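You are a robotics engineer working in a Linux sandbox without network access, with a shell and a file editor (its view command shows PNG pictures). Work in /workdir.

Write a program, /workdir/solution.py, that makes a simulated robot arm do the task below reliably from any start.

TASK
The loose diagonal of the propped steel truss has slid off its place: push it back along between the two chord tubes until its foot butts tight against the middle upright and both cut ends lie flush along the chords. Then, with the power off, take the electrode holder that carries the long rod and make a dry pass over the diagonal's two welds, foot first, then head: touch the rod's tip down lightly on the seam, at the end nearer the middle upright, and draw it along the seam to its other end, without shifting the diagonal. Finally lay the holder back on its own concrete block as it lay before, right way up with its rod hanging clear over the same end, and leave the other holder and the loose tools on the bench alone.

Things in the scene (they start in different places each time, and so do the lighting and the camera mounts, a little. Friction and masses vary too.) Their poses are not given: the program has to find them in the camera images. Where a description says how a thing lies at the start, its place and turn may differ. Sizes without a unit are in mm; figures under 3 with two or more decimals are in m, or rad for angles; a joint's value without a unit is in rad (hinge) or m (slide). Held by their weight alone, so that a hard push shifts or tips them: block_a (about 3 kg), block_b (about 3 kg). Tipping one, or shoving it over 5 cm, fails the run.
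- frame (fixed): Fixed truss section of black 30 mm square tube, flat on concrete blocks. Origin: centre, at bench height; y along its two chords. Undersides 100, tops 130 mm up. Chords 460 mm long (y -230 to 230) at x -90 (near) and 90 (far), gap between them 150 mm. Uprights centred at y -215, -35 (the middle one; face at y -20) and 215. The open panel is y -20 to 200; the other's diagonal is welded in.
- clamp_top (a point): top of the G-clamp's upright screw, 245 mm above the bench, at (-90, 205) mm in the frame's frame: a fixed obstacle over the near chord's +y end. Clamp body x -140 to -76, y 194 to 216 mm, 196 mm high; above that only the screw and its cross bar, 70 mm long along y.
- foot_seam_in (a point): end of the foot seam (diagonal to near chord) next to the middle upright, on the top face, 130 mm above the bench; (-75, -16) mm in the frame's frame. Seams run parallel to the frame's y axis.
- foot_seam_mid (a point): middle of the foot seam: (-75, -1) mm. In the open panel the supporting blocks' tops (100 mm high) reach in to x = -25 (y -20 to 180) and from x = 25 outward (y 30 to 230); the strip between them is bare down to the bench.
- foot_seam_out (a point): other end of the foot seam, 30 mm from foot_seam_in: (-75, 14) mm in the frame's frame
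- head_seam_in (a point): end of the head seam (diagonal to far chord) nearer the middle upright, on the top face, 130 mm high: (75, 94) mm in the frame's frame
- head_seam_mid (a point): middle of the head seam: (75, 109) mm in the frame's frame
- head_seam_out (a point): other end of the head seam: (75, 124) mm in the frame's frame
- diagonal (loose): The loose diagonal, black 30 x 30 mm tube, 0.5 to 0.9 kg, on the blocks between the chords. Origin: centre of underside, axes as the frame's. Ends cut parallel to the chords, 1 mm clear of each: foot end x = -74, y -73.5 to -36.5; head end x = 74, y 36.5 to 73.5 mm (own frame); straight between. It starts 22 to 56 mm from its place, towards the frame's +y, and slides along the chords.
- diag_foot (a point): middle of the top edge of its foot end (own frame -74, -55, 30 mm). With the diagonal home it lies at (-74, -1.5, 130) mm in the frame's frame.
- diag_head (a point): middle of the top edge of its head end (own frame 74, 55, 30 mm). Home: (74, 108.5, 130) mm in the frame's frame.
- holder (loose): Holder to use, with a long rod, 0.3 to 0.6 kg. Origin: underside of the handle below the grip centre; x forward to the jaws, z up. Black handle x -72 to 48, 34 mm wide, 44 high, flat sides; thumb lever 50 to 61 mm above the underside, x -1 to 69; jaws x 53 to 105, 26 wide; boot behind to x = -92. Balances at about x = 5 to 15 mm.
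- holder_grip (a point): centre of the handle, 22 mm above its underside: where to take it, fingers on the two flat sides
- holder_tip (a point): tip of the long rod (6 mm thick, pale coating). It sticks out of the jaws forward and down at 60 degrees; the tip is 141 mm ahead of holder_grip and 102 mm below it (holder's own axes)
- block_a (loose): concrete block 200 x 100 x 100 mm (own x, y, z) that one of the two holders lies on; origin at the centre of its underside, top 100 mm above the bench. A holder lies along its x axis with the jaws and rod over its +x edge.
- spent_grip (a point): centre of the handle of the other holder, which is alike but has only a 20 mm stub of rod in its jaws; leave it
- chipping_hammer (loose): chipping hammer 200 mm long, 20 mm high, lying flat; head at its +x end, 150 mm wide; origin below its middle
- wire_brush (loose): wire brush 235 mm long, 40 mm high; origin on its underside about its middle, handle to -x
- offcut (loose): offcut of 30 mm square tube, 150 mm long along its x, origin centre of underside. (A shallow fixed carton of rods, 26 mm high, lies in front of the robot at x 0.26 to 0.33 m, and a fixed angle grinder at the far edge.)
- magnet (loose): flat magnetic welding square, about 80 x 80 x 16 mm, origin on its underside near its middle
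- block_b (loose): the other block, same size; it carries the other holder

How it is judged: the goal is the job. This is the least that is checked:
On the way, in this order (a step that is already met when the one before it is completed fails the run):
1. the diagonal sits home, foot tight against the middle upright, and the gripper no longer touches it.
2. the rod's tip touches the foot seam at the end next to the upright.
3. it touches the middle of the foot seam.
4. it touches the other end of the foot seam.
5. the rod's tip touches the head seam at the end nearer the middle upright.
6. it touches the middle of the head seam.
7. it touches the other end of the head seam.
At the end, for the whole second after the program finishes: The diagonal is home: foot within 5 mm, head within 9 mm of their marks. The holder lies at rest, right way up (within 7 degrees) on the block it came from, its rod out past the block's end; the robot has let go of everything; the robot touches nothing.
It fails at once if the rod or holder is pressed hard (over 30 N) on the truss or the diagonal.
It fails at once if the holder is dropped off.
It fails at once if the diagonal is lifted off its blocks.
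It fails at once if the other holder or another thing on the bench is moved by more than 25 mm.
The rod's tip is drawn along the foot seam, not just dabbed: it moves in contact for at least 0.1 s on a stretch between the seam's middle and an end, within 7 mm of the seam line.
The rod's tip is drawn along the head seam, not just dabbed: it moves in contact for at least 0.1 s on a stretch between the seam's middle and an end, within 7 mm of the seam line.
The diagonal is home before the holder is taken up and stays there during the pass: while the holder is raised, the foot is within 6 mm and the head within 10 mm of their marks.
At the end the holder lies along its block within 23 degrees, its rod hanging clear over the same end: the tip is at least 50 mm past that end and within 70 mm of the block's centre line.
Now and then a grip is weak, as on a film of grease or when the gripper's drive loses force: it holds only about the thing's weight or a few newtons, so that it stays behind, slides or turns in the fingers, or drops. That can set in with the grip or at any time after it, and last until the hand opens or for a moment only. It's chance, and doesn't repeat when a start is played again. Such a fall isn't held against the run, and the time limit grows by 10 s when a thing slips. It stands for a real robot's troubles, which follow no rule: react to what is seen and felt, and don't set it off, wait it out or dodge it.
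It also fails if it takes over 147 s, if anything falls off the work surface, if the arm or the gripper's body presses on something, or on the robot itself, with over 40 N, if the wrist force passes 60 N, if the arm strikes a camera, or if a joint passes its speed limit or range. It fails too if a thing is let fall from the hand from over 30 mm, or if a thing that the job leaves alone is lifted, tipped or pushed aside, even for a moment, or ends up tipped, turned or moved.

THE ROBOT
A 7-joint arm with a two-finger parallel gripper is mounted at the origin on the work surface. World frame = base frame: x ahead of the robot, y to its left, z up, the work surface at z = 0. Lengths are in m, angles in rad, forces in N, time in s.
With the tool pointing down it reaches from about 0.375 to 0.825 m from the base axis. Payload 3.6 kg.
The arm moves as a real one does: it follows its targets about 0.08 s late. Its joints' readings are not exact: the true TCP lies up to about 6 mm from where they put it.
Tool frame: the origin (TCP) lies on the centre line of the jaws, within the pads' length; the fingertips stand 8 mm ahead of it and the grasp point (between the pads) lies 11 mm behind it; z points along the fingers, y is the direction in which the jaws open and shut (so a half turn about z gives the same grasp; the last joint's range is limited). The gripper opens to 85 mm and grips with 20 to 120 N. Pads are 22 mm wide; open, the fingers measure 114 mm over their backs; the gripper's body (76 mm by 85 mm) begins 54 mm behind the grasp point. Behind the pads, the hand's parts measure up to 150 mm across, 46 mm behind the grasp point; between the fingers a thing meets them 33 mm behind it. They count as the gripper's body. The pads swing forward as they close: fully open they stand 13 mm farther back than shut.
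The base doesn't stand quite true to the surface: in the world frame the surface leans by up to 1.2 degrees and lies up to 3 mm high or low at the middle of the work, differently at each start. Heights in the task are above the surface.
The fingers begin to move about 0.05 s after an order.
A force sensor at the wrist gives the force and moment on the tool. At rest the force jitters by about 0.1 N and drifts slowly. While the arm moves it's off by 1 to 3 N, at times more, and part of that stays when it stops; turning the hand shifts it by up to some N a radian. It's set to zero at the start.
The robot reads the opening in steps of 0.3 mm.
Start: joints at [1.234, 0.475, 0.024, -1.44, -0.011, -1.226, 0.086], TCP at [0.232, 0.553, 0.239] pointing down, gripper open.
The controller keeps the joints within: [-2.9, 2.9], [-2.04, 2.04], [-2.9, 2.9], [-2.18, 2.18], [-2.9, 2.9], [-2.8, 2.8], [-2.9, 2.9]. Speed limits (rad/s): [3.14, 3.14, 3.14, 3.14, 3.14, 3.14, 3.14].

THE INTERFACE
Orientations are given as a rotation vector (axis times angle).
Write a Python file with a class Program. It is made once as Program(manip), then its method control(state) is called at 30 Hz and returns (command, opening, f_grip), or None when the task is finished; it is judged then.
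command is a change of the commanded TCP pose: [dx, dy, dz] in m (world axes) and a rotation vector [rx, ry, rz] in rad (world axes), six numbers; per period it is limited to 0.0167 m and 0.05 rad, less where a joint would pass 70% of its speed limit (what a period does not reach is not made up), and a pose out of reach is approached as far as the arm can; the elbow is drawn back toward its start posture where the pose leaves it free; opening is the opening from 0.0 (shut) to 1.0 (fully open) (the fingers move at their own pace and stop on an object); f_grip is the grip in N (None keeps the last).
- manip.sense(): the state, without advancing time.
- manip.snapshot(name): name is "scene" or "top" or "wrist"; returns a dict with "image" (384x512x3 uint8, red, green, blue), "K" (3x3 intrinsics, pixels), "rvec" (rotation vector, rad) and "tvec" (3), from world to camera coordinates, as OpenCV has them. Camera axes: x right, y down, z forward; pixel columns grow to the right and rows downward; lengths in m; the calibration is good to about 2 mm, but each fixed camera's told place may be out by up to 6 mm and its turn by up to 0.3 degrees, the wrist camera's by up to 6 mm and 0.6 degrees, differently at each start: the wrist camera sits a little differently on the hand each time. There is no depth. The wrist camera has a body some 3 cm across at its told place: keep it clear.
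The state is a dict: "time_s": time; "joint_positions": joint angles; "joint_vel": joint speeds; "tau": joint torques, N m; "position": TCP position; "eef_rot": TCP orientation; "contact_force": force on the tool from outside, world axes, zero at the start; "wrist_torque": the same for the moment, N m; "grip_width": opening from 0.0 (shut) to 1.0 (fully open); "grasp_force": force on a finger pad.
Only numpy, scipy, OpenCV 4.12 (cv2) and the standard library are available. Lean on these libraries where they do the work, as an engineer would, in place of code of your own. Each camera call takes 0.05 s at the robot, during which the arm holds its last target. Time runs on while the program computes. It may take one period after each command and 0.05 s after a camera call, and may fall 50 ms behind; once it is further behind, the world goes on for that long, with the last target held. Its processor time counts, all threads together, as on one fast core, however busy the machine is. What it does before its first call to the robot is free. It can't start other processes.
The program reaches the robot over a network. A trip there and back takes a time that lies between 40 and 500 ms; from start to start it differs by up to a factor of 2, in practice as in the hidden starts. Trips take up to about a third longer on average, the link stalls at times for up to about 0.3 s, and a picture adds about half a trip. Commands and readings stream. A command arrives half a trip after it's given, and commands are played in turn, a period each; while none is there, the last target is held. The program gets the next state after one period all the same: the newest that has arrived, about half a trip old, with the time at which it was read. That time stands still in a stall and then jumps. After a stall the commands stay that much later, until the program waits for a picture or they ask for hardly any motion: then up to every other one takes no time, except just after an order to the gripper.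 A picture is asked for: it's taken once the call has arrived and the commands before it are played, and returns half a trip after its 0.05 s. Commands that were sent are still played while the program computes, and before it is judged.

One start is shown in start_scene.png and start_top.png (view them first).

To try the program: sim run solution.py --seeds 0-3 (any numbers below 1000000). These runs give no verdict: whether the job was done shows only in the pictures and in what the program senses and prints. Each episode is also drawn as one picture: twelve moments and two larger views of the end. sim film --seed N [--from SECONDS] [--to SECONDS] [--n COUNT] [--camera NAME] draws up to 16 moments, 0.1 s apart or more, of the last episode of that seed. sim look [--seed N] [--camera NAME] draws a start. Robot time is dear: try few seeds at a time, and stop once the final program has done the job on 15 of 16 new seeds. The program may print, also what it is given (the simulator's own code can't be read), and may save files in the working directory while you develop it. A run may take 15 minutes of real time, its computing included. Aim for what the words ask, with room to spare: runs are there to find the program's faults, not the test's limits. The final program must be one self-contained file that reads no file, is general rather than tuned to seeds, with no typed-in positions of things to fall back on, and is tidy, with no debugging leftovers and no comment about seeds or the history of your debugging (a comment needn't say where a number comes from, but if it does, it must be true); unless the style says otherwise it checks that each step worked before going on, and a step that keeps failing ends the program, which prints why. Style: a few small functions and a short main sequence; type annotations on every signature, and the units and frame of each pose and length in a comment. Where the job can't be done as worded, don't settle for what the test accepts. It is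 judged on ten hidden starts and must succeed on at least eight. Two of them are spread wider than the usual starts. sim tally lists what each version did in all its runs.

View /workdir/start_scene.png

View /workdir/start_top.png

```bash
cd /workdir; ls -la; sim --help; sim run --help; sim film --help; sim look --help; nproc; python3 -V; python3 -c "import numpy, scipy, cv2; print(numpy.__version__, scipy.__version__, cv2.__version__)"
```

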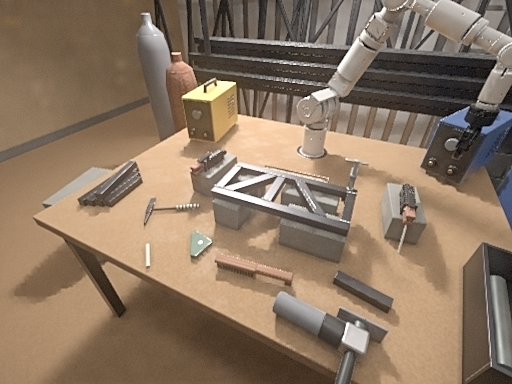

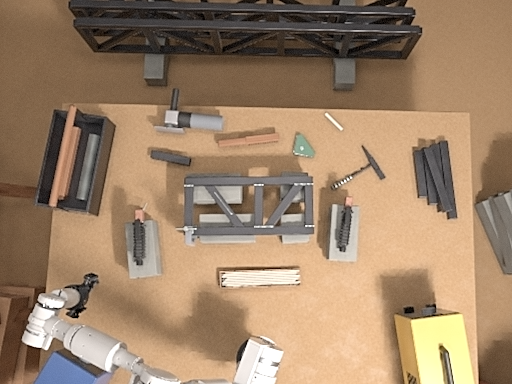

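```text
total 608
drwxr-xr-x  3 agent agent   4096 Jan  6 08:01 .
drwxr-xr-x 23 root  root    4096 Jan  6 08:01 ..
drwxr-xr-x  2 agent agent   4096 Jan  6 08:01 pics
-rw-r--r--  1 agent agent 308133 Jan  1  1970 start_scene.png
-rw-r--r--  1 agent agent 295870 Jan  1  1970 start_top.png
usage: sim [-h] {run,look,film,tally} ...

positional arguments:
  {run,look,film,tally}

options:
  -h, --help            show this help message and exit
usage: sim run [-h] [--seeds SEEDS] [--film] program

positional arguments:
  program

options:
  -h, --help     show this help message and exit
  --seeds SEEDS
  --film
usage: sim film [-h] [--seed SEED] [--from START] [--to STOP] [--n N]
                [--camera CAMERA]

options:
  -h, --help       show this help message and exit
  --seed SEED
  --from START
  --to STOP
  --n N
  --camera CAMERA
usage: sim look [-h] [--seed SEED] [--camera CAMERA]

options:
  -h, --help       show this help message and exit
  --seed SEED
  --camera CAMERA
4
Python 3.13.15
2.3.5 1.16.1 4.12.0
```

```bash
cd /workdir; mkdir -p dev; cat > probe.py <<'E'
import numpy as np, cv2, pickle, time
from scipy.spatial.transform import Rotation as R
class Program:
    def __init__(s, m):
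        s.m=m; s.g=s.main()
    def control(s, st):
        s.st=st
        return next(s.g,None)
    def main(s):
        print(s.st)
        d={}
        for n in ("scene","top","wrist"):
            d[n]=s.m.snapshot(n); print(n,{k:v for k,v in d[n].items() if k!='image'}, s.m.sense()['time_s'])
        d['st']=s.m.sense()
        pickle.dump(d,open('dev/p_%d.pkl'%int(time.time()*10%1e7),'wb'))
        for i in range(20):
            yield ([0,0,0.003,0,0,0],1.0,None)
            print(s.st['time_s'],s.st['position'])
        for i in range(15):
            yield ([0,0,0,0,0,0],1.0,None)
            print(s.st['time_s'],s.st['position'])
E
sim run probe.py --seeds 0; ls dev pics; for i in 1 2 3 4 5 6; do sim look --seed $i --camera top; done
```

```text
seed 0: ran (4.78 s)
  peaks (forces smoothed over 0.04 s; joint_speed as a share of its limit): {'wrist_N': 0.86, 'joint_speed': 0.07}
  printed:
    {'time_s': 0.0, 'joint_positions': array([ 1.23689205,  0.47926383,  0.02644522, -1.44042559, -0.00817254,
           -1.22410087,  0.08456545]), 'joint_vel': array([ 0.00063641, -0.00122988, -0.00276855,  0.00024075,  0.00142995,
            0.00601313,  0.00052218]), 'tau': array([-1.81668603e-01, -3.72480036e+01, -2.50834090e+00,  1.88627945e+01,
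           -1.23098754e+00, -2.64303782e-03,  6.92392048e-02]), 'position': array([0.22852586, 0.55533348, 0.23665414]), 'eef_rot': array([-2.60946649, -1.74529292,  0.00691097]), 'contact_force': array([0., 0., 0.]), 'wrist_torque': array([-0.00306467, -0.00198234, -0.00460975]), 'grasp_force': 0.0, 'grip_width': 0.9993793911007024}
    scene {'K': array([[256.84427982,   0.        , 257.22332957],
           [  0.        , 256.84427982, 187.09828948],
           [  0.        ,   0.        ,   1.        ]]), 'rvec': array([ 1.29835528,  2.05452587, -1.02336377]), 'tvec': array([ 0.25703649, -0.18034447,  1.38493462])} 0.4917
    top {'K': array([[525.92462939,   0.        , 268.86574371],
           [  0.        , 525.92462939, 194.9183412 ],
           [  0.        ,   0.        ,   1.        ]]), 'rvec': array([ 2.12989229, -2.14727783,  0.15019478]), 'tvec': array([-0.02581956,  0.61069331,  1.92125589])} 1.1417
    wrist {'K': array([[320.33652083,   0.        , 253.84906368],
           [  0.        , 320.33652083, 189.24582126],
           [  0.        ,   0.        ,   1.        ]]), 'rvec': array([-2.81608033,  0.55564323,  0.08411943]), 'tvec': array([0.00677172, 0.54193723, 0.53791672])} 1.8917
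    1.925 [0.22823318 0.55551788 0.23669596]
    1.9583 [0.22825356 0.55550385 0.23669316]
    1.9917 [0.22824833 0.5555118  0.23668897]
    2.025 [0.22823128 0.55551909 0.23667712]
    2.0667 [0.22824253 0.55550304 0.23668512]
    2.1 [0.2282508  0.55550417 0.23668804]
    2.1333 [0.22825151 0.5555051  0.23668926]
    2.1583 [0.22823786 0.55551647 0.23669928]
    2.1667 [0.22824532 0.55552597 0.23671055]
    2.2 [0.22824467 0.55552412 0.23671702]
    2.2333 [0.22823855 0.55550931 0.23668756]
    2.2667 [0.22825271 0.55551561 0.23670281]
    2.2917 [0.2282411  0.55550706 0.23669685]
    2.3083 [0.22827329 0.55549212 0.23668096]
    2.3417 [0.22826869 0.55552545 0.236764  ]
    2.375 [0.2282383  0.555463   0.23743956]
    2.4083 [0.22824078 0.5552786  0.23907403]
    2.4833 [0.22932627 0.55491079 0.2458955 ]
    2.5167 [0.22985641 0.55474374 0.24941161]
    2.55 [0.23040084 0.55452441 0.25292953]
    2.5667 [0.23067615 0.55438375 0.25466527]
    2.575 [0.230788   0.55431    0.25553325]
    2.6083 [0.23120292 0.55408871 0.25893527]
    2.6417 [0.23150482 0.55392376 0.26229687]
    2.675 [0.23168226 0.55378969 0.26555595]
    2.7667 [0.23202256 0.55353234 0.27436731]
    2.8 [0.23209829 0.55348526 0.27749697]
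    2.8333 [0.2322009  0.55339826 0.28059338]
    2.8333 [0.2322009  0.55339826 0.28059338]
    2.8417 [0.23222401 0.55338321 0.28136803]
    2.875 [0.23226935 0.55332915 0.28445379]
    2.9083 [0.23234619 0.55329605 0.28751764]
    2.9417 [0.2323697  0.55325975 0.29056574]
    2.975 [0.23241169 0.55322343 0.29361244]
    3.0083 [0.23248887 0.55332923 0.29652132]
seed 0 drawn, picture: /workdir/pics/film_1_0.png
1 run
dev:
p_2225163.pkl

pics:
film_1_0.png
picture: /workdir/pics/look_1.png
picture: /workdir/pics/look_2.png
picture: /workdir/pics/look_3.png
picture: /workdir/pics/look_4.png
picture: /workdir/pics/look_5.png
picture: /workdir/pics/look_6.png
```

```bash
cd /workdir; python3 -c "
import cv2,numpy as np,pickle,glob
from scipy.spatial.transform import Rotation as R
ims=[cv2.imread(f'pics/look_{i}.png') for i in range(1,7)]
print(ims[0].shape)
ims=[cv2.resize(i,(512,384)) if i.shape[1]!=512 else i for i in ims]
cv2.imwrite('dev/a.png',np.vstack([np.hstack(ims[:3]),np.hstack(ims[3:])]))
d=pickle.load(open(glob.glob('dev/p_*')[0],'rb'))
cv2.imwrite('dev/b.png',np.hstack([cv2.resize(d['wrist']['image'],None,fx=2,fy=2),cv2.resize(d['top']['image'][100:292,110:366],None,fx=4,fy=4,interpolation=cv2.INTER_CUBIC)])[...,::-1])
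np.set_printoptions(precision=4,suppress=True)
for n in ('scene','top','wrist'):
  Rc=R.from_rotvec(d[n]['rvec']).as_matrix(); c=-Rc.T@d[n]['tvec']; print(n,c); print(Rc.T)
Rt=R.from_rotvec(d['st']['eef_rot']).as_matrix(); print(Rt); print(Rt.T@(c-d['st']['position'])); print(Rt.T@Rc.T)
"
```

View /workdir/dev/a.png

View /workdir/dev/b.png

View /workdir/pics/film_1_0.png

```text
(384, 512, 3)
scene [1.2219 0.27   0.6713]
[[-0.4208  0.5318 -0.7349]
 [ 0.907   0.263  -0.329 ]
 [ 0.0183 -0.805  -0.593 ]]
top [ 0.3158 -0.0495  1.9906]
[[-0.0073 -0.9887  0.1498]
 [-0.9999  0.0088  0.0095]
 [-0.0107 -0.1497 -0.9887]]
wrist [0.2496 0.6197 0.3698]
[[ 0.9248 -0.3648 -0.108 ]
 [-0.3804 -0.8902 -0.2504]
 [-0.0048  0.2727 -0.9621]]
[[ 0.3813  0.9244 -0.0049]
 [ 0.9244 -0.3813 -0.0004]
 [-0.0023 -0.0043 -1.    ]]
[ 0.0672 -0.0054 -0.1332]
[[ 0.001  -0.9627 -0.2705]
 [ 1.      0.0011 -0.0002]
 [ 0.0005 -0.2705  0.9627]]
```

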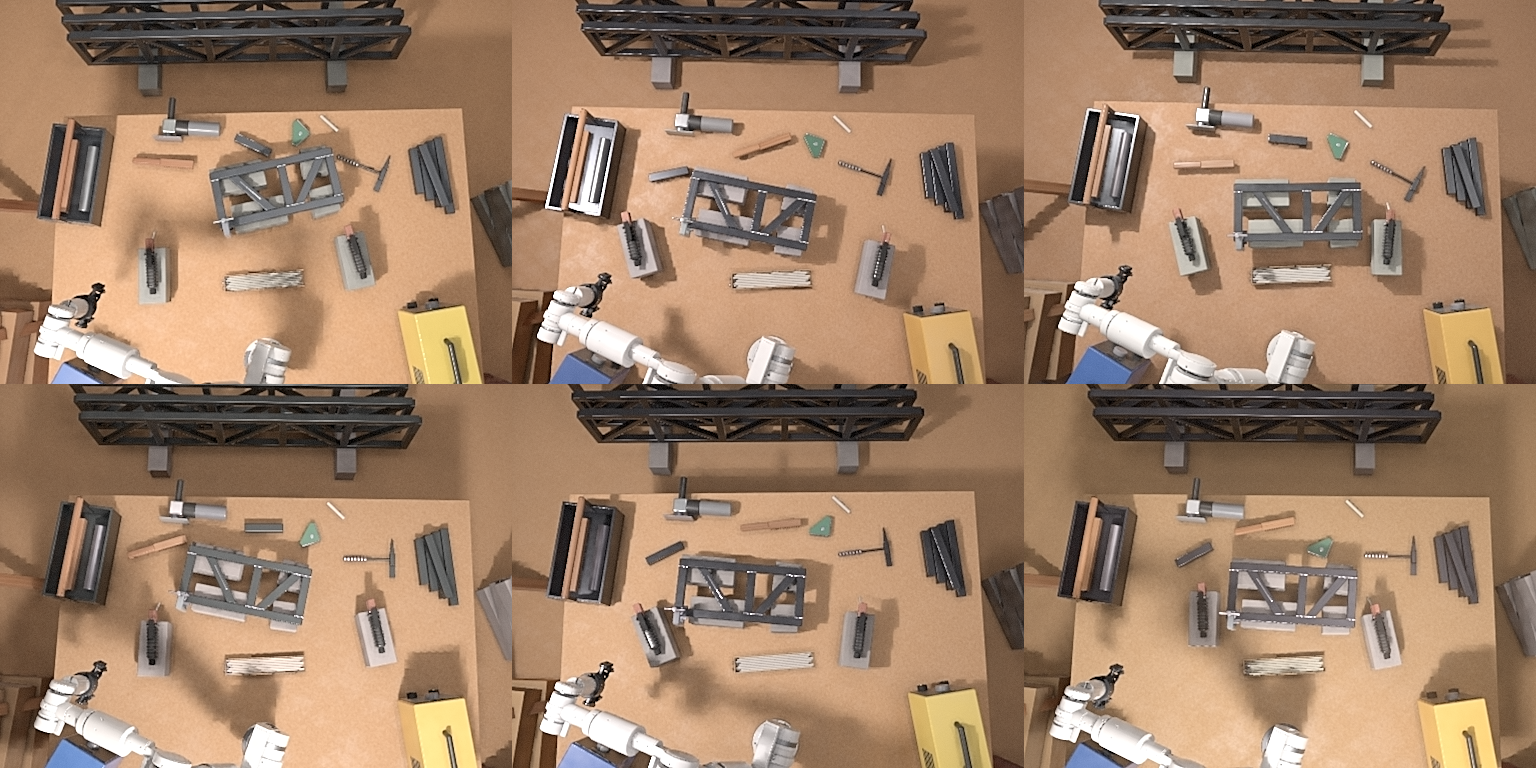

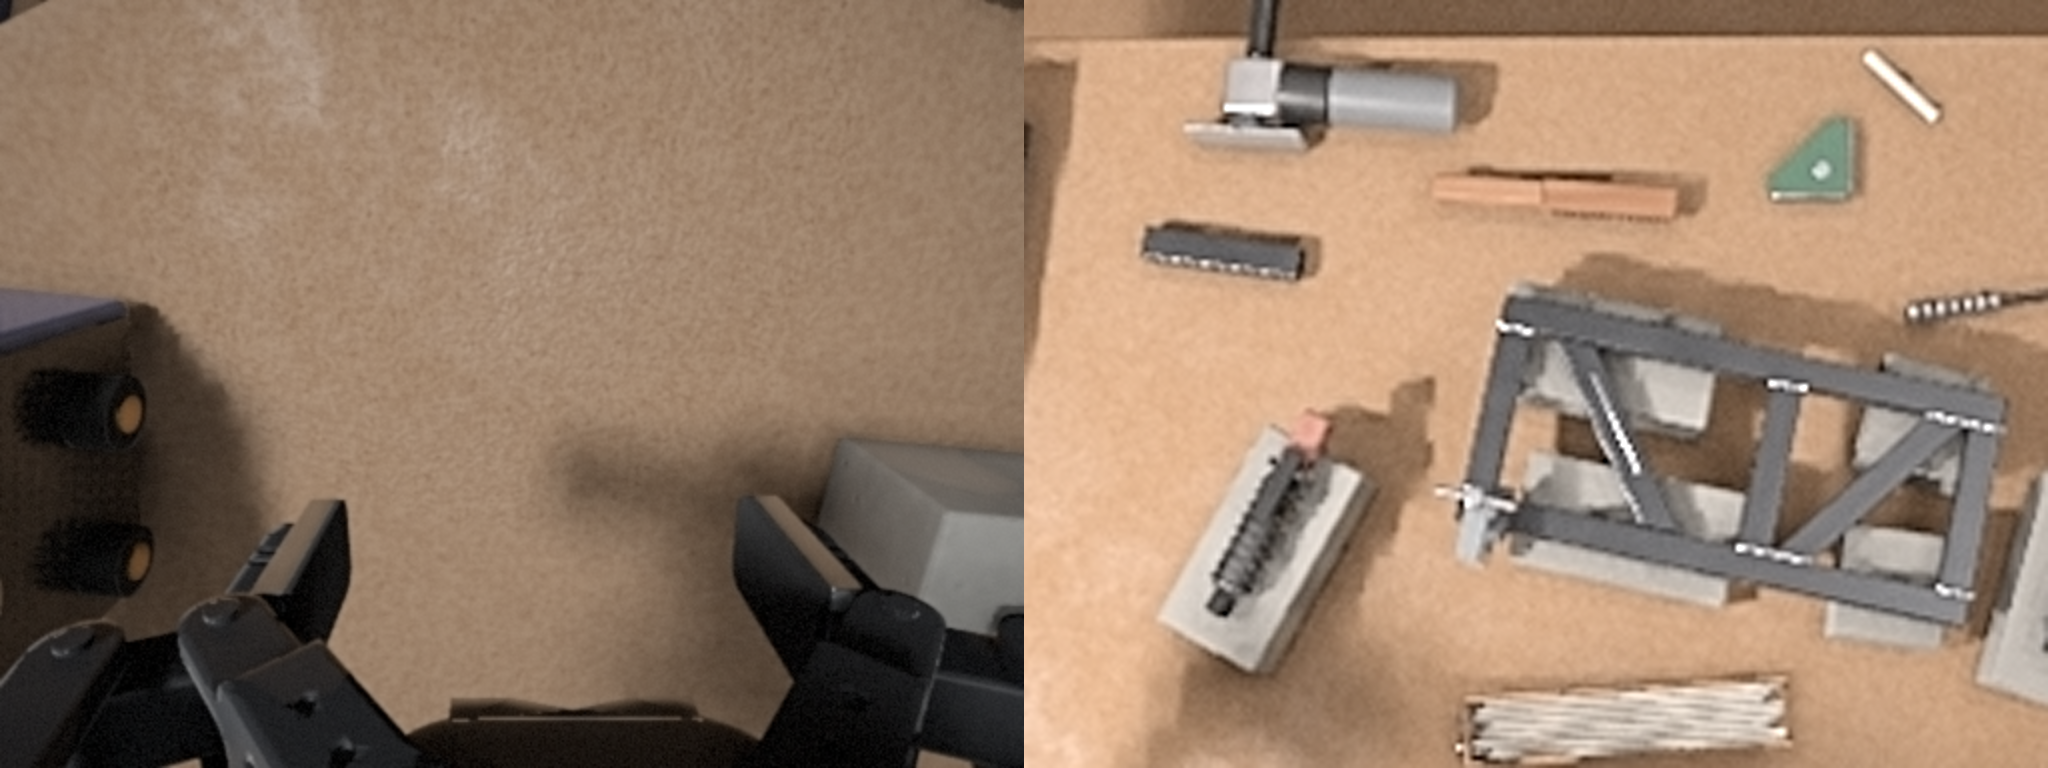

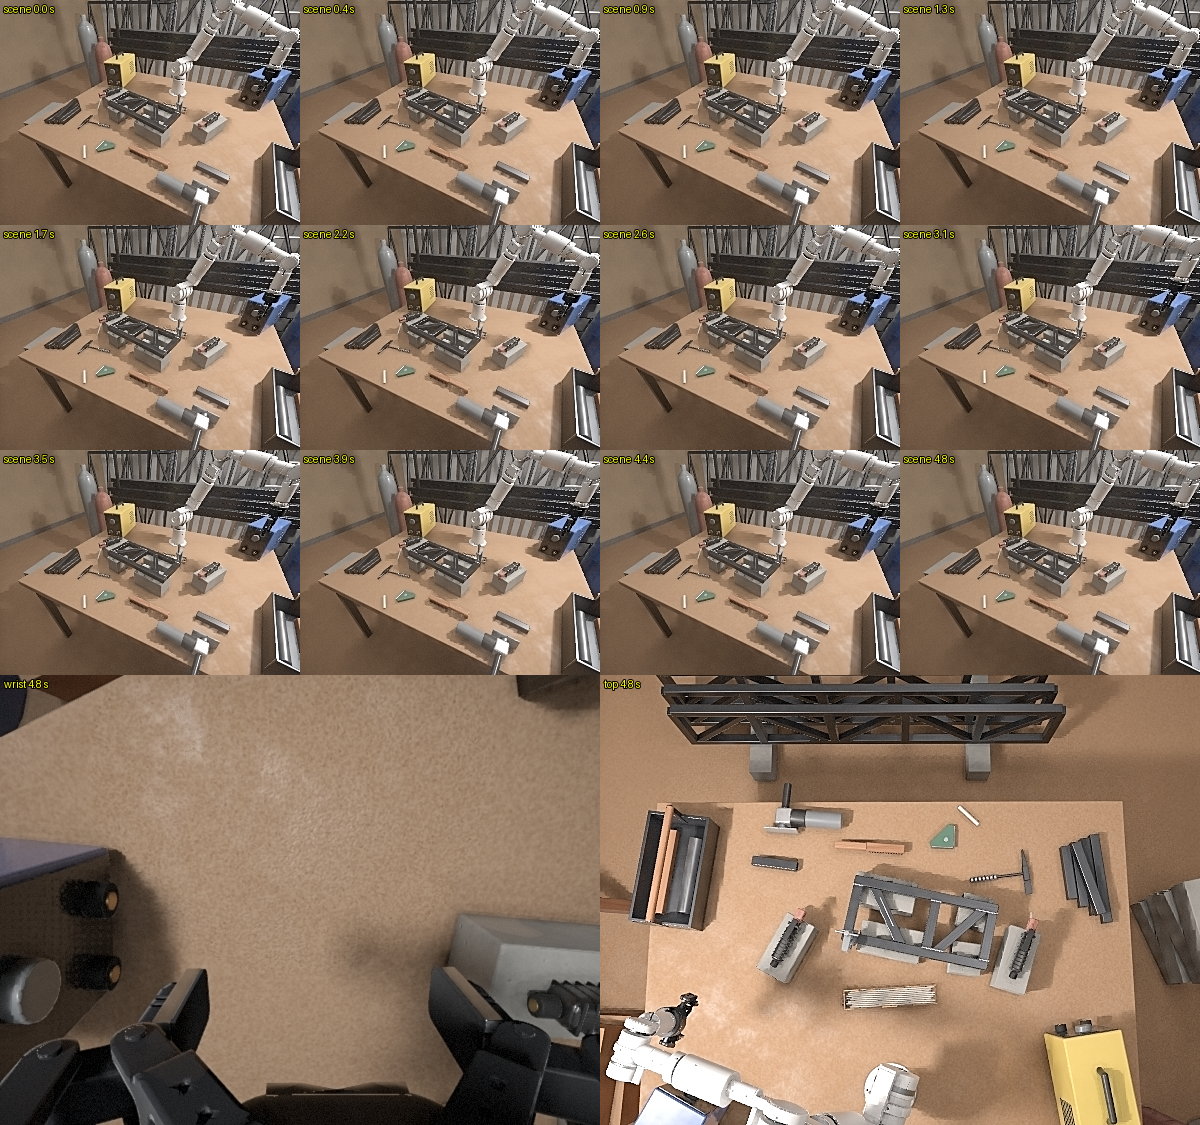

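```bash
cd /workdir; for i in 7 8 9 10 11 12 13 14 15 16 17 18; do sim look --seed $i --camera top >/dev/null; done
cat > dev/coarse.py <<'E'
import numpy as np, cv2
from scipy.spatial.transform import Rotation as Rot
def rect(x0,x1,y0,y1): return np.array([[x0,y0],[x1,y0],[x1,y1],[x0,y1]])*1e-3
CELL=0.004
def plan_view(shot,z):
    xs,ys=np.meshgrid(np.arange(0.2,1.0,CELL),np.arange(-0.7,0.7,CELL),indexing='ij')
    P=np.stack([xs,ys,np.full_like(xs,z)],-1)@Rot.from_rotvec(shot['rvec']).as_matrix().T+shot['tvec']
    uv=(P@shot['K'].T); uv=(uv[...,:2]/uv[...,2:]).astype(np.float32)
    im=cv2.remap(shot['image'],uv,None,cv2.INTER_LINEAR,borderMode=cv2.BORDER_REPLICATE).astype(np.float32)+5
    return im
def stencil(layers,yaw,half):
    n=int(half/CELL); t=np.zeros((2*n+1,2*n+1),np.float32)
    c,s=np.cos(yaw),np.sin(yaw)
    for poly,v in layers:
        p=poly@np.array([[c,s],[-s,c]])/CELL+n
        cv2.fillConvexPoly(t,np.round(p[:,::-1]*16).astype(np.int32),v,shift=4)
    pos,neg=t>0,t<0
    return (pos/pos.sum()-neg/neg.sum()).astype(np.float32)
def find(shot):
    im=plan_view(shot,0.13)
    dark=-np.log(cv2.medianBlur(im[...,0],3))
    FR=[(rect(-120,120,-245,245),-1),(rect(-103,-77,-228,228),1),(rect(77,103,-228,228),1)]+[(rect(-75,75,y-13,y+13),1) for y in(-215,-35,215)]
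    yaws=np.radians(np.arange(-44,45,2))
    sc=np.array([cv2.filter2D(dark,-1,stencil(FR,y,0.28)) for y in yaws])
    k,i,j=np.unravel_index(sc.argmax(),sc.shape)
    frame=(0.2+i*CELL,-0.7+j*CELL,yaws[k],sc.max())
    im=plan_view(shot,0.10); grey=np.clip(np.log(im[...,2]/im[...,0]),-0.6,-0.1)
    im2=plan_view(shot,0.13); dark=-np.log(cv2.medianBlur(im2[...,0],3))
    B=[(rect(-120,120,-75,75),-1),(rect(-98,98,-48,48),1)]
    H=[(rect(-90,90,-46,46),-1),(rect(-100,100,-25,25),0),(rect(-55,55,-15,15),1)]
    yaws=np.radians(np.arange(-60,61,3))
    sc=np.array([np.maximum(cv2.filter2D(grey,-1,stencil(B,y,0.15)),0)*np.maximum(cv2.filter2D(dark,-1,stencil(H,y,0.15)),0) for y in yaws])
    xs,ys=np.meshgrid(np.arange(0.2,1.0,CELL),np.arange(-0.7,0.7,CELL),indexing='ij')
    c,s=np.cos(frame[2]),np.sin(frame[2]);dx,dy=xs-frame[0],ys-frame[1]
    sc[:,(abs(c*dx+s*dy)<0.14)&(abs(-s*dx+c*dy)<0.26)]=0
    r=np.hypot(xs,ys); sc[:,(r<0.33)|(r>0.85)]=0
    out=[]
    for _ in range(3):
        k,i,j=np.unravel_index(sc.argmax(),sc.shape)
        out.append((xs[i,j],ys[i,j],yaws[k],sc.max()))
        sc[:,np.hypot(xs-xs[i,j],ys-ys[i,j])<0.15]=0
    return frame,out
if __name__=='__main__':
    import pickle,glob,time
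    d=pickle.load(open(sorted(glob.glob('dev/p_*'))[0],'rb'))['top']
    ims=[]
    for n in range(1,19):
        sh=dict(d,image=cv2.imread(f'pics/look_{n}.png')[...,::-1].copy())
        t=time.process_time();f,b=find(sh);print(n,np.round(f,2),np.round(b,2).tolist(),round(time.process_time()-t,2))
        im=sh['image'].copy()
        for (x,y,a,_),r,z in [(f,rect(-105,105,-230,230),.13)]+[(q,rect(-100,100,-50,50),.1) for q in b[:2]]:
            c,s=np.cos(a),np.sin(a);p=np.c_[r@np.array([[c,s],[-s,c]])+[x,y],[z]*4]
            uv=cv2.projectPoints(p,sh['rvec'],sh['tvec'],sh['K'],None)[0]
            cv2.polylines(im,[uv.round().astype(np.int32)],True,(0,255,0))
        ims.append(im[100:320,60:440])
    cv2.imwrite('dev/a.png',np.vstack([np.hstack(ims[i:i+3]) for i in range(0,18,3)])[...,::-1])
E
python3 dev/coarse.py
```

View /workdir/dev/a.png

```text
1 [0.32 0.6  0.   0.28] [[0.36, -0.34, 0.26, 0.17], [0.51, 0.06, -1.05, 0.06], [0.64, 0.15, -0.05, 0.05]] 0.84
2 [ 0.54  0.08 -0.21  0.37] [[0.42, 0.48, 0.26, 0.28], [0.33, -0.37, -0.26, 0.18], [0.59, -0.61, 0.52, 0.05]] 0.78
3 [ 0.54 -0.05  0.    0.25] [[0.42, 0.34, 0.26, 0.26], [0.41, -0.36, -0.05, 0.21], [0.27, 0.6, -0.42, 0.04]] 0.75
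4 [0.35 0.6  0.   0.23] [[0.39, -0.41, 0.21, 0.2], [0.54, 0.23, 1.05, 0.06], [0.46, -0.08, 1.05, 0.05]] 0.77
5 [ 0.56  0.12 -0.1   0.34] [[0.4, 0.42, 0.42, 0.23], [0.38, -0.3, -0.16, 0.18], [0.2, 0.61, -0.21, 0.05]] 0.8
6 [ 0.54 -0.03 -0.07  0.18] [[0.46, 0.29, 0.05, 0.17], [0.38, -0.35, 0.21, 0.14], [0.24, 0.64, -0.94, 0.05]] 0.8
7 [ 0.3   0.62 -0.45  0.22] [[0.34, 0.38, -0.21, 0.25], [0.43, -0.49, -0.26, 0.18], [0.61, -0.1, 1.05, 0.05]] 0.81
8 [ 0.54 -0.02  0.1   0.23] [[0.42, -0.35, -0.16, 0.22], [0.38, 0.42, -0.31, 0.13], [0.72, 0.37, 1.05, 0.05]] 0.78
9 [ 0.59 -0.07  0.14  0.33] [[0.48, 0.39, 0.42, 0.23], [0.36, -0.32, -0.31, 0.17], [0.23, 0.61, -1.05, 0.06]] 0.71
10 [0.5  0.68 0.   0.18] [[0.46, -0.42, -0.05, 0.15], [0.59, 0.07, 1.05, 0.04], [0.73, 0.33, 1.05, 0.04]] 0.73
11 [ 0.21  0.61 -0.07  0.3 ] [[0.38, -0.43, -0.16, 0.24], [0.4, 0.25, 0.05, 0.17], [0.57, 0.63, 0.16, 0.06]] 0.75
12 [ 0.56  0.04 -0.14  0.26] [[0.46, 0.37, 0.05, 0.19], [0.37, -0.43, 0.1, 0.18], [0.22, 0.62, -0.16, 0.06]] 0.81
13 [ 0.55 -0.05 -0.1   0.17] [[0.38, 0.43, 0.21, 0.18], [0.47, -0.46, -0.05, 0.14], [0.23, 0.61, -0.73, 0.03]] 0.7
14 [ 0.78  0.38 -0.07  0.24] [[0.37, -0.26, -0.21, 0.29], [0.43, 0.45, -0.26, 0.23], [0.2, 0.64, -0.05, 0.07]] 0.7
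15 [ 0.73  0.1  -0.21  0.19] [[0.43, -0.44, -0.05, 0.16], [0.4, 0.39, 0.21, 0.11], [0.2, 0.61, -0.1, 0.04]] 0.67
16 [ 0.55  0.04 -0.07  0.31] [[0.46, -0.42, 0.16, 0.21], [0.33, 0.34, 0.21, 0.19], [0.56, 0.64, 0.0, 0.13]] 0.68
17 [ 0.61 -0.03 -0.07  0.25] [[0.43, -0.37, -0.63, 0.15], [0.45, 0.3, 0.0, 0.12], [0.73, 0.39, -1.05, 0.02]] 0.66
18 [0.8  0.56 0.03 0.21] [[0.39, 0.28, 0.1, 0.28], [0.42, -0.48, -0.37, 0.23], [0.51, 0.11, 1.05, 0.06]] 0.66
```

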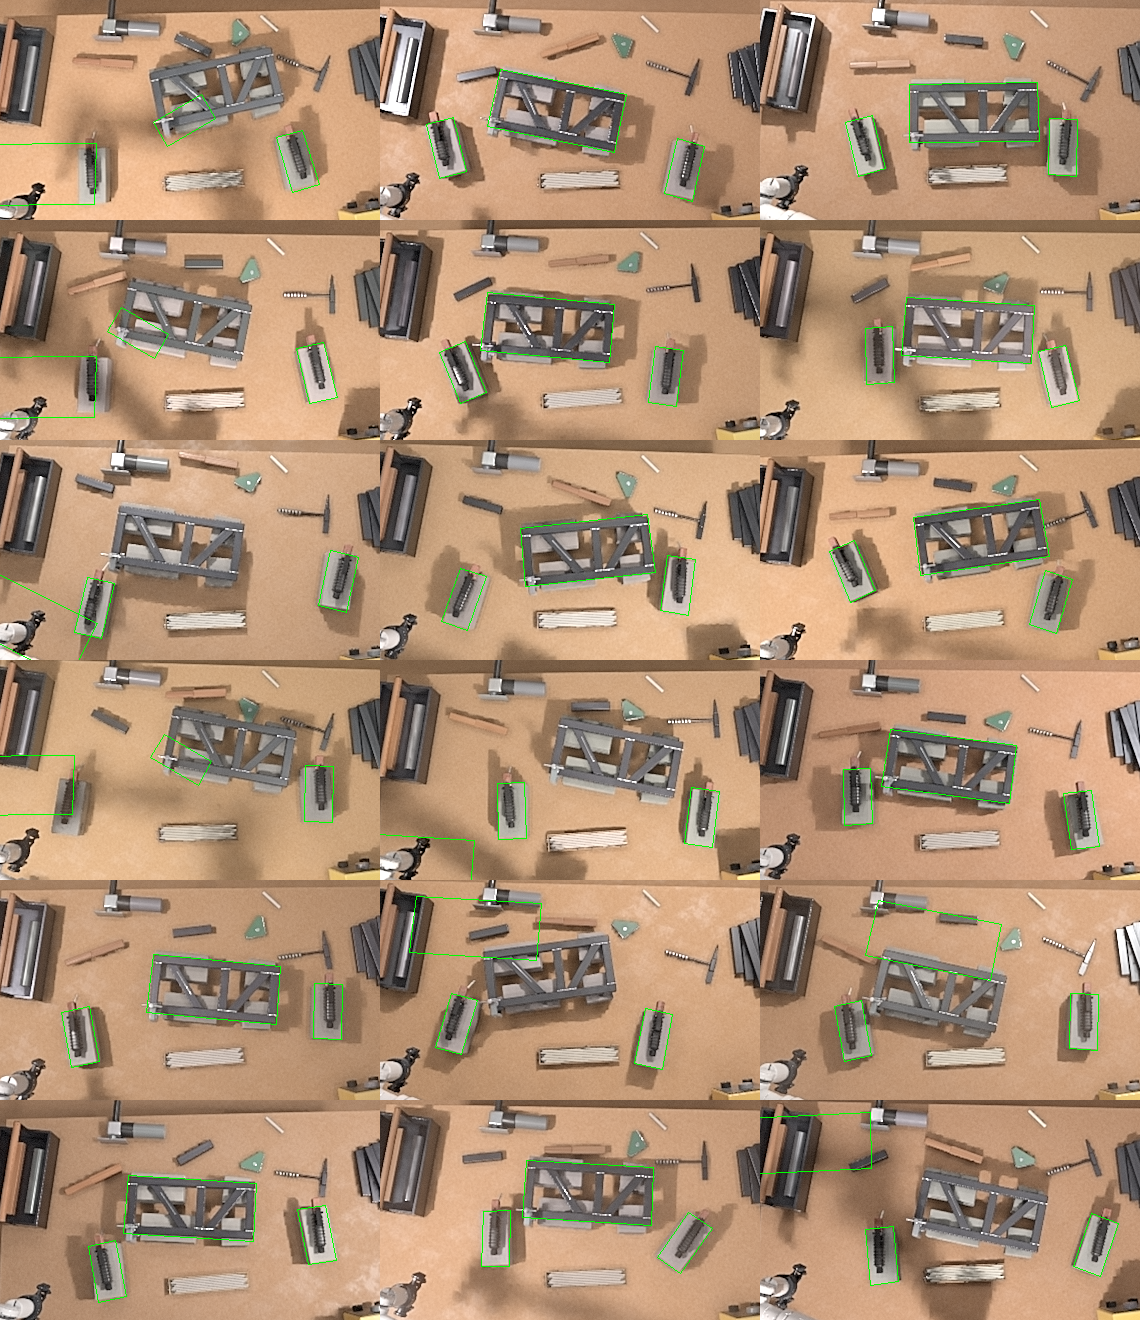

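```bash
cd /workdir; python3 - <<'E'
s=open('dev/coarse.py').read()
s=s.replace("""    dark=-np.log(cv2.medianBlur(im[...,0],3))
    FR""","""    im=cv2.medianBlur(im,3); hue=np.log(im[...,2]/im[...,0]); bench=np.median(hue)
    dark=np.clip((hue-bench)/-bench,0,1)*np.clip(np.log(np.median(im[...,0])/im[...,0]),0,0.8)
    FR""")
s=s.replace("""    k,i,j=np.unravel_index(sc.argmax(),sc.shape)
    frame=""","""    xs,ys=np.meshgrid(np.arange(0.2,1.0,CELL),np.arange(-0.7,0.7,CELL),indexing='ij')
    r=np.hypot(xs,ys); sc[:,(r<0.33)|(r>0.85)]=0
    k,i,j=np.unravel_index(sc.argmax(),sc.shape)
    s2=sc.copy(); s2[:,np.hypot(xs-xs[i,j],ys-ys[i,j])<0.04]=0; print('second %.2f'%s2.max(),end=' ')
    frame=""")
open('dev/coarse.py','w').write(s)
E
python3 dev/coarse.py
```

```text
second 0.12 1 [ 0.62 -0.06  0.21  0.21] [[0.32, 0.38, 0.05, 0.24], [0.36, -0.34, 0.26, 0.17], [0.2, 0.59, -0.21, 0.07]] 0.87
second 0.24 2 [ 0.54  0.08 -0.21  0.41] [[0.42, 0.48, 0.26, 0.28], [0.33, -0.37, -0.26, 0.18], [0.59, -0.61, 0.52, 0.05]] 0.86
second 0.19 3 [ 0.54 -0.04  0.    0.33] [[0.42, 0.34, 0.26, 0.26], [0.41, -0.36, -0.05, 0.21], [0.27, 0.6, -0.42, 0.04]] 0.88
second 0.11 4 [ 0.58  0.06 -0.21  0.19] [[0.36, 0.38, -0.05, 0.25], [0.39, -0.41, 0.21, 0.2], [0.56, 0.64, 0.0, 0.05]] 0.81
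second 0.22 5 [ 0.56  0.12 -0.1   0.42] [[0.4, 0.42, 0.42, 0.23], [0.38, -0.3, -0.16, 0.18], [0.2, 0.61, -0.21, 0.05]] 0.82
second 0.13 6 [ 0.54 -0.03 -0.07  0.19] [[0.46, 0.29, 0.05, 0.17], [0.38, -0.35, 0.21, 0.14], [0.24, 0.64, -0.94, 0.05]] 0.85
second 0.16 7 [ 0.57  0.08 -0.14  0.28] [[0.34, 0.38, -0.21, 0.25], [0.43, -0.49, -0.26, 0.18], [0.2, 0.62, -0.21, 0.06]] 0.91
second 0.19 8 [ 0.54 -0.02  0.1   0.35] [[0.42, -0.35, -0.16, 0.22], [0.38, 0.42, -0.31, 0.13], [0.72, 0.37, 1.05, 0.05]] 0.86
second 0.22 9 [ 0.59 -0.07  0.14  0.38] [[0.48, 0.39, 0.42, 0.23], [0.36, -0.32, -0.31, 0.17], [0.23, 0.61, -1.05, 0.06]] 0.89
second 0.15 10 [ 0.63 -0.1  -0.21  0.22] [[0.46, -0.42, -0.05, 0.15], [0.42, 0.47, -0.16, 0.12], [0.73, 0.33, 1.05, 0.04]] 0.86
second 0.12 11 [ 0.6  -0.12 -0.21  0.19] [[0.38, -0.43, -0.16, 0.24], [0.4, 0.25, 0.05, 0.17], [0.57, 0.63, 0.16, 0.06]] 0.78
second 0.22 12 [ 0.56  0.04 -0.17  0.37] [[0.46, 0.37, 0.05, 0.19], [0.37, -0.43, 0.1, 0.18], [0.22, 0.62, -0.16, 0.06]] 0.83
second 0.15 13 [ 0.55 -0.05 -0.1   0.24] [[0.38, 0.43, 0.21, 0.18], [0.47, -0.46, -0.05, 0.14], [0.23, 0.61, -0.73, 0.03]] 0.86
second 0.18 14 [0.61 0.11 0.14 0.29] [[0.37, -0.26, -0.21, 0.29], [0.43, 0.45, -0.26, 0.23], [0.2, 0.64, -0.05, 0.07]] 0.92
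second 0.11 15 [ 0.54  0.08 -0.21  0.17] [[0.43, -0.44, -0.05, 0.16], [0.4, 0.39, 0.21, 0.11], [0.2, 0.61, -0.1, 0.04]] 0.88
second 0.21 16 [ 0.55  0.04 -0.07  0.36] [[0.46, -0.42, 0.16, 0.21], [0.33, 0.34, 0.21, 0.19], [0.56, 0.64, 0.0, 0.13]] 0.85
second 0.18 17 [ 0.61 -0.03 -0.07  0.31] [[0.43, -0.37, -0.63, 0.15], [0.45, 0.3, 0.0, 0.12], [0.73, 0.39, -1.05, 0.02]] 0.94
second 0.14 18 [ 0.54 -0.07 -0.21  0.22] [[0.39, 0.28, 0.1, 0.28], [0.42, -0.48, -0.37, 0.23], [0.72, 0.34, -1.05, 0.05]] 0.86
```

```bash
cd /workdir; cat > dev/probe2_body.py <<'E'
import pickle,time
def pose(p,yaw=0.,pitch=0.):
    T=np.eye(4);T[:3,:3]=Rot.from_euler('ZY',[yaw,pitch]).as_matrix();T[:3,3]=p;return T
DOWN=np.diag([1.,-1,-1,1])
class Program:
    def __init__(s, m):
        s.m=m; s.g=s.main(); s.log=[]; s.open=1.0; s.shots=[]
    def control(s, st):
        s.st=st
        r=next(s.g,None)
        s.log.append((st,s.cmd.copy()))
        if r is None: pickle.dump((s.shots,s.log,s.info),open('dev/q_%d.pkl'%int(time.time()*10%1e7),'wb'))
        return r
    def tcp(s,st=None):
        st=st or s.st
        T=np.eye(4);T[:3,:3]=Rot.from_rotvec(st['eef_rot']).as_matrix();T[:3,3]=st['position'];return T
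    def step(s,T):
        d=np.r_[T[:3,3]-s.cmd[:3,3],Rot.from_matrix(T[:3,:3]@s.cmd[:3,:3].T).as_rotvec()]
        s.cmd=T.copy()
        return (d,s.open,60.)
    def move(s,T,v=0.25,w=0.8):
        A=s.cmd.copy();dp=T[:3,3]-A[:3,3];dr=Rot.from_matrix(T[:3,:3]@A[:3,:3].T).as_rotvec()
        n=int(max(np.linalg.norm(dp)/v,np.linalg.norm(dr)/w,0.3)*1.57*30)
        for i in range(1,n+1):
            u=(1-np.cos(np.pi*i/n))/2
            B=np.eye(4);B[:3,3]=A[:3,3]+u*dp;B[:3,:3]=Rot.from_rotvec(u*dr).as_matrix()@A[:3,:3]
            yield s.step(B)
    def wait(s,n):
        for i in range(n): yield s.step(s.cmd)
    def look(s,tag,T,cams=('wrist',)):
        yield from s.move(T); yield from s.wait(10)
        for c in cams:
            sh=s.m.snapshot(c); st=s.m.sense(); s.shots.append((tag,c,sh,st))
        print(tag,round(st['time_s'],2),np.round((st['position']-T[:3,3])*1e3,1),np.round(Rot.from_matrix(s.tcp(st)[:3,:3]@T[:3,:3].T).as_rotvec()*57.3,2),np.round(st['contact_force'],1),np.round(st['joint_positions'],2))
    def main(s):
        s.cmd=s.tcp()
        for c in('top','scene','wrist'): s.shots.append(('start',c,s.m.snapshot(c),s.m.sense()))
        f,b=find(s.shots[0][2]); b=sorted(b[:2],key=lambda q:-q[1]); s.info=(f,b)
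        up=s.cmd.copy();up[2,3]=0.33
        yield from s.move(up)
        F=pose([f[0],f[1],0],f[2])
        def holder(k):
            B=pose([b[k][0],b[k][1],0],b[k][2])
            yield from s.look('h%d_a'%k,B@pose([0.12,0,0.30])@DOWN)
            yield from s.look('h%d_s'%k,B@pose([0.06,0.06*(1-2*k),0.26],(1-2*k)*1.3)@DOWN)
            yield from s.look('h%d_b'%k,B@pose([0.10,0,0.21])@DOWN)
            yield from s.look('h%d_c'%k,B@pose([0.03,0,0.19])@DOWN)
            yield from s.move(B@pose([0.03,0,0.33])@DOWN)
        yield from holder(0)
        yield from s.look('f_a',F@pose([0.0,0.03,0.33])@DOWN)
        yield from s.look('f_b',F@pose([0.0,0.06,0.26])@DOWN)
        yield from s.look('f_c',F@pose([0.0,0.08,0.26],-0.93)@DOWN)
        s.open=0
        yield from s.look('f_d',F@pose([0.0,-0.035,0.26],0)@DOWN)
        yield from s.look('f_e',F@pose([0.0,-0.035,0.155],0)@DOWN)
        f0=s.st['contact_force'].copy()
        while s.st['contact_force'][2]-f0[2]<3 and s.cmd[2,3]>0.12:
            T=s.cmd.copy();T[2,3]-=0.004/30;yield s.step(T)
        yield from s.wait(45)
        print('press',s.st['contact_force']-f0,s.st['position'],s.cmd[:3,3])
        s.shots.append(('press','wrist',s.m.snapshot('wrist'),s.m.sense()))
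        yield from s.move(F@pose([0.0,-0.035,0.33],0)@DOWN)
        s.open=1
        yield from holder(1)
E
sed '/^if __name__/,$d' dev/coarse.py > probe.py; cat dev/probe2_body.py >> probe.py; time sim run probe.py --seeds 1-2
```

```text
seed 1: ran (49.81 s, 0.55 s of it while the program computed)
  peaks (forces smoothed over 0.04 s; joint_speed as a share of its limit): {'wrist_N': 13.38, 'joint_speed': 0.29}
  printed:
    second 0.12 h0_a 5.64 [4.4 1.2 3.2] [-0.22 -0.42 -0.14] [-2.2 -0.2 -0.4] [ 0.92  0.48 -0.13 -1.28  0.05 -1.38  0.74]
    h0_s 9.1 [ 4.5 -1.1  3.4] [ 0.29 -0.28 -0.24] [ 0.5  0.1 -0.2] [ 0.88  0.44  0.13 -1.42 -0.06 -1.27 -0.33]
    h0_b 12.53 [ 5.  -0.6  2.6] [-0.28 -0.36 -0.31] [-2.5 -0.4  0.2] [ 0.94  0.5  -0.12 -1.48  0.05 -1.16  0.76]
    h0_c 13.87 [ 4.8 -0.3  3.8] [-0.21 -0.43 -0.25] [-2.1 -0.  -0.3] [ 1.03  0.42 -0.11 -1.66  0.04 -1.06  0.86]
    f_a 18.81 [5.9 0.2 3. ] [-0.15 -0.39 -0.21] [-2.  -0.5 -0.3] [ 0.09  0.48 -0.06 -1.19  0.02 -1.46 -0.13]
    f_b 20.16 [ 5.  -0.1  4.2] [-0.14 -0.49 -0.25] [-2.3 -0.2 -0.1] [ 0.13  0.5  -0.04 -1.35  0.02 -1.29 -0.08]
    f_c 22.85 [ 5.8 -0.2  3.7] [-0.45 -0.18 -0.28] [-3.4  1.1 -0.2] [ 0.22  0.51 -0.12 -1.33  0.05 -1.3   0.86]
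    f_d 25.57 [5.1 0.3 3.8] [-0.17 -0.45 -0.15] [-2.1 -0.4 -0.1] [-0.1   0.52  0.09 -1.31 -0.05 -1.31 -0.18]
    f_e 27.15 [ 5.1 -0.5  4. ] [-0.14 -0.47 -0.28] [-2.2 -0.7  0. ] [-0.08  0.6   0.06 -1.45 -0.04 -1.08 -0.18]
    press [-3.45486024  0.38646074 13.25581918] [ 0.63110904 -0.07490939  0.13666434] [ 0.62607769 -0.07446827  0.131     ]
    h1_a 38.92 [ 5.1 -0.2  3.8] [-0.05 -0.49 -0.27] [-2.1 -0.5 -0.1] [-0.46  0.36 -0.03 -1.45  0.01 -1.32 -0.75]
    h1_s 42.51 [ 5.  -0.5  2.5] [-0.4   0.09 -0.29] [-3.4  2.   0.3] [-0.51  0.43 -0.17 -1.46  0.07 -1.25  0.36]
    h1_b 45.9 [4.  0.1 4. ] [-0.11 -0.43 -0.24] [-2.  -0.6  0. ] [-0.56  0.38  0.08 -1.66 -0.03 -1.1  -0.73]
    h1_c 47.27 [ 4.1 -1.8  3.7] [-0.09 -0.46 -0.46] [-2.1 -0.6  0.2] [-0.62  0.33  0.01 -1.79 -0.   -1.01 -0.86]
seed 2: ran (55.0 s, 0.45 s of it while the program computed)
  peaks (forces smoothed over 0.04 s; joint_speed as a share of its limit): {'wrist_N': 29.67, 'joint_speed': 0.3}
  printed:
    second 0.24 h0_a 6.11 [1.1 1.6 2.5] [-0.19 -0.31  0.01] [-0.7 -0.5 -0.2] [ 0.85  0.76  0.02 -0.78 -0.02 -1.6   0.55]
    h0_s 9.84 [ 1.4 -0.2  4.8] [ 0.34 -0.27 -0.07] [ 0.1  0.1 -0. ] [ 0.86  0.67  0.22 -1.03 -0.14 -1.44 -0.57]
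    h0_b 13.56 [1.7 0.2 2.2] [-0.22 -0.28 -0.11] [-0.7 -0.6 -0. ] [ 0.87  0.74 -0.01 -1.05 -0.   -1.35  0.55]
    h0_c 15.19 [1.6 0.2 3.8] [-0.14 -0.36 -0.1 ] [-0.7 -0.5 -0.2] [ 0.94  0.63 -0.02 -1.31  0.01 -1.2   0.6 ]
    f_a 19.73 [2.7 1.6 3.4] [-0.29 -0.29  0.02] [-1.2 -0.7  0.1] [ 0.37  0.38 -0.12 -1.36  0.04 -1.41  0.43]
    f_b 21.27 [1.6 0.8 4.1] [-0.28 -0.29 -0.04] [-1.3 -0.6 -0.1] [ 0.39  0.43 -0.08 -1.46  0.03 -1.25  0.48]
    f_c 24.34 [2.4 0.6 4.1] [-0.36  0.01 -0.1 ] [-1.8 -0.2  0.1] [ 0.46  0.46 -0.15 -1.41  0.06 -1.27  1.42]
    f_d 27.46 [ 1.5 -0.1  4.1] [-0.31 -0.28 -0.08] [-1.3 -0.7 -0.1] [ 0.17  0.35  0.01 -1.57 -0.01 -1.22  0.36]
    f_e 29.23 [1.8 0.2 4. ] [-0.28 -0.27 -0.1 ] [-1.1 -1.   0.1] [ 0.19  0.45 -0.01 -1.72  0.   -0.97  0.35]
    press [-9.38852148  1.34652104 26.91428063] [0.53971035 0.04975837 0.13747887] [0.53792231 0.04953173 0.13046667]
    h1_a 42.99 [2.9 0.2 3.2] [-0.27 -0.21 -0.02] [-1.3 -0.6 -0.1] [-0.61  0.47 -0.07 -1.28  0.03 -1.38 -0.46]
    h1_s 46.84 [1.7 0.2 3. ] [-0.27  0.28 -0.11] [-1.9  0.5 -0.1] [-0.67  0.48 -0.17 -1.39  0.08 -1.28  0.66]
    h1_b 50.64 [1.4 0.6 3.4] [-0.26 -0.2  -0.07] [-1.  -0.5 -0.1] [-0.74  0.46  0.11 -1.53 -0.05 -1.15 -0.41]
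    h1_c 52.23 [3.3 1.6 3.8] [-0.28 -0.26  0.12] [-1.3 -0.6  0.3] [-0.75  0.38  0.04 -1.71 -0.02 -1.04 -0.5 ]
seed 1 drawn, picture: /workdir/pics/film_3_1.png
seed 2 drawn, picture: /workdir/pics/film_3_2.png
2 run

real	1m36.270s
user	0m0.051s
sys	0m0.020s
```

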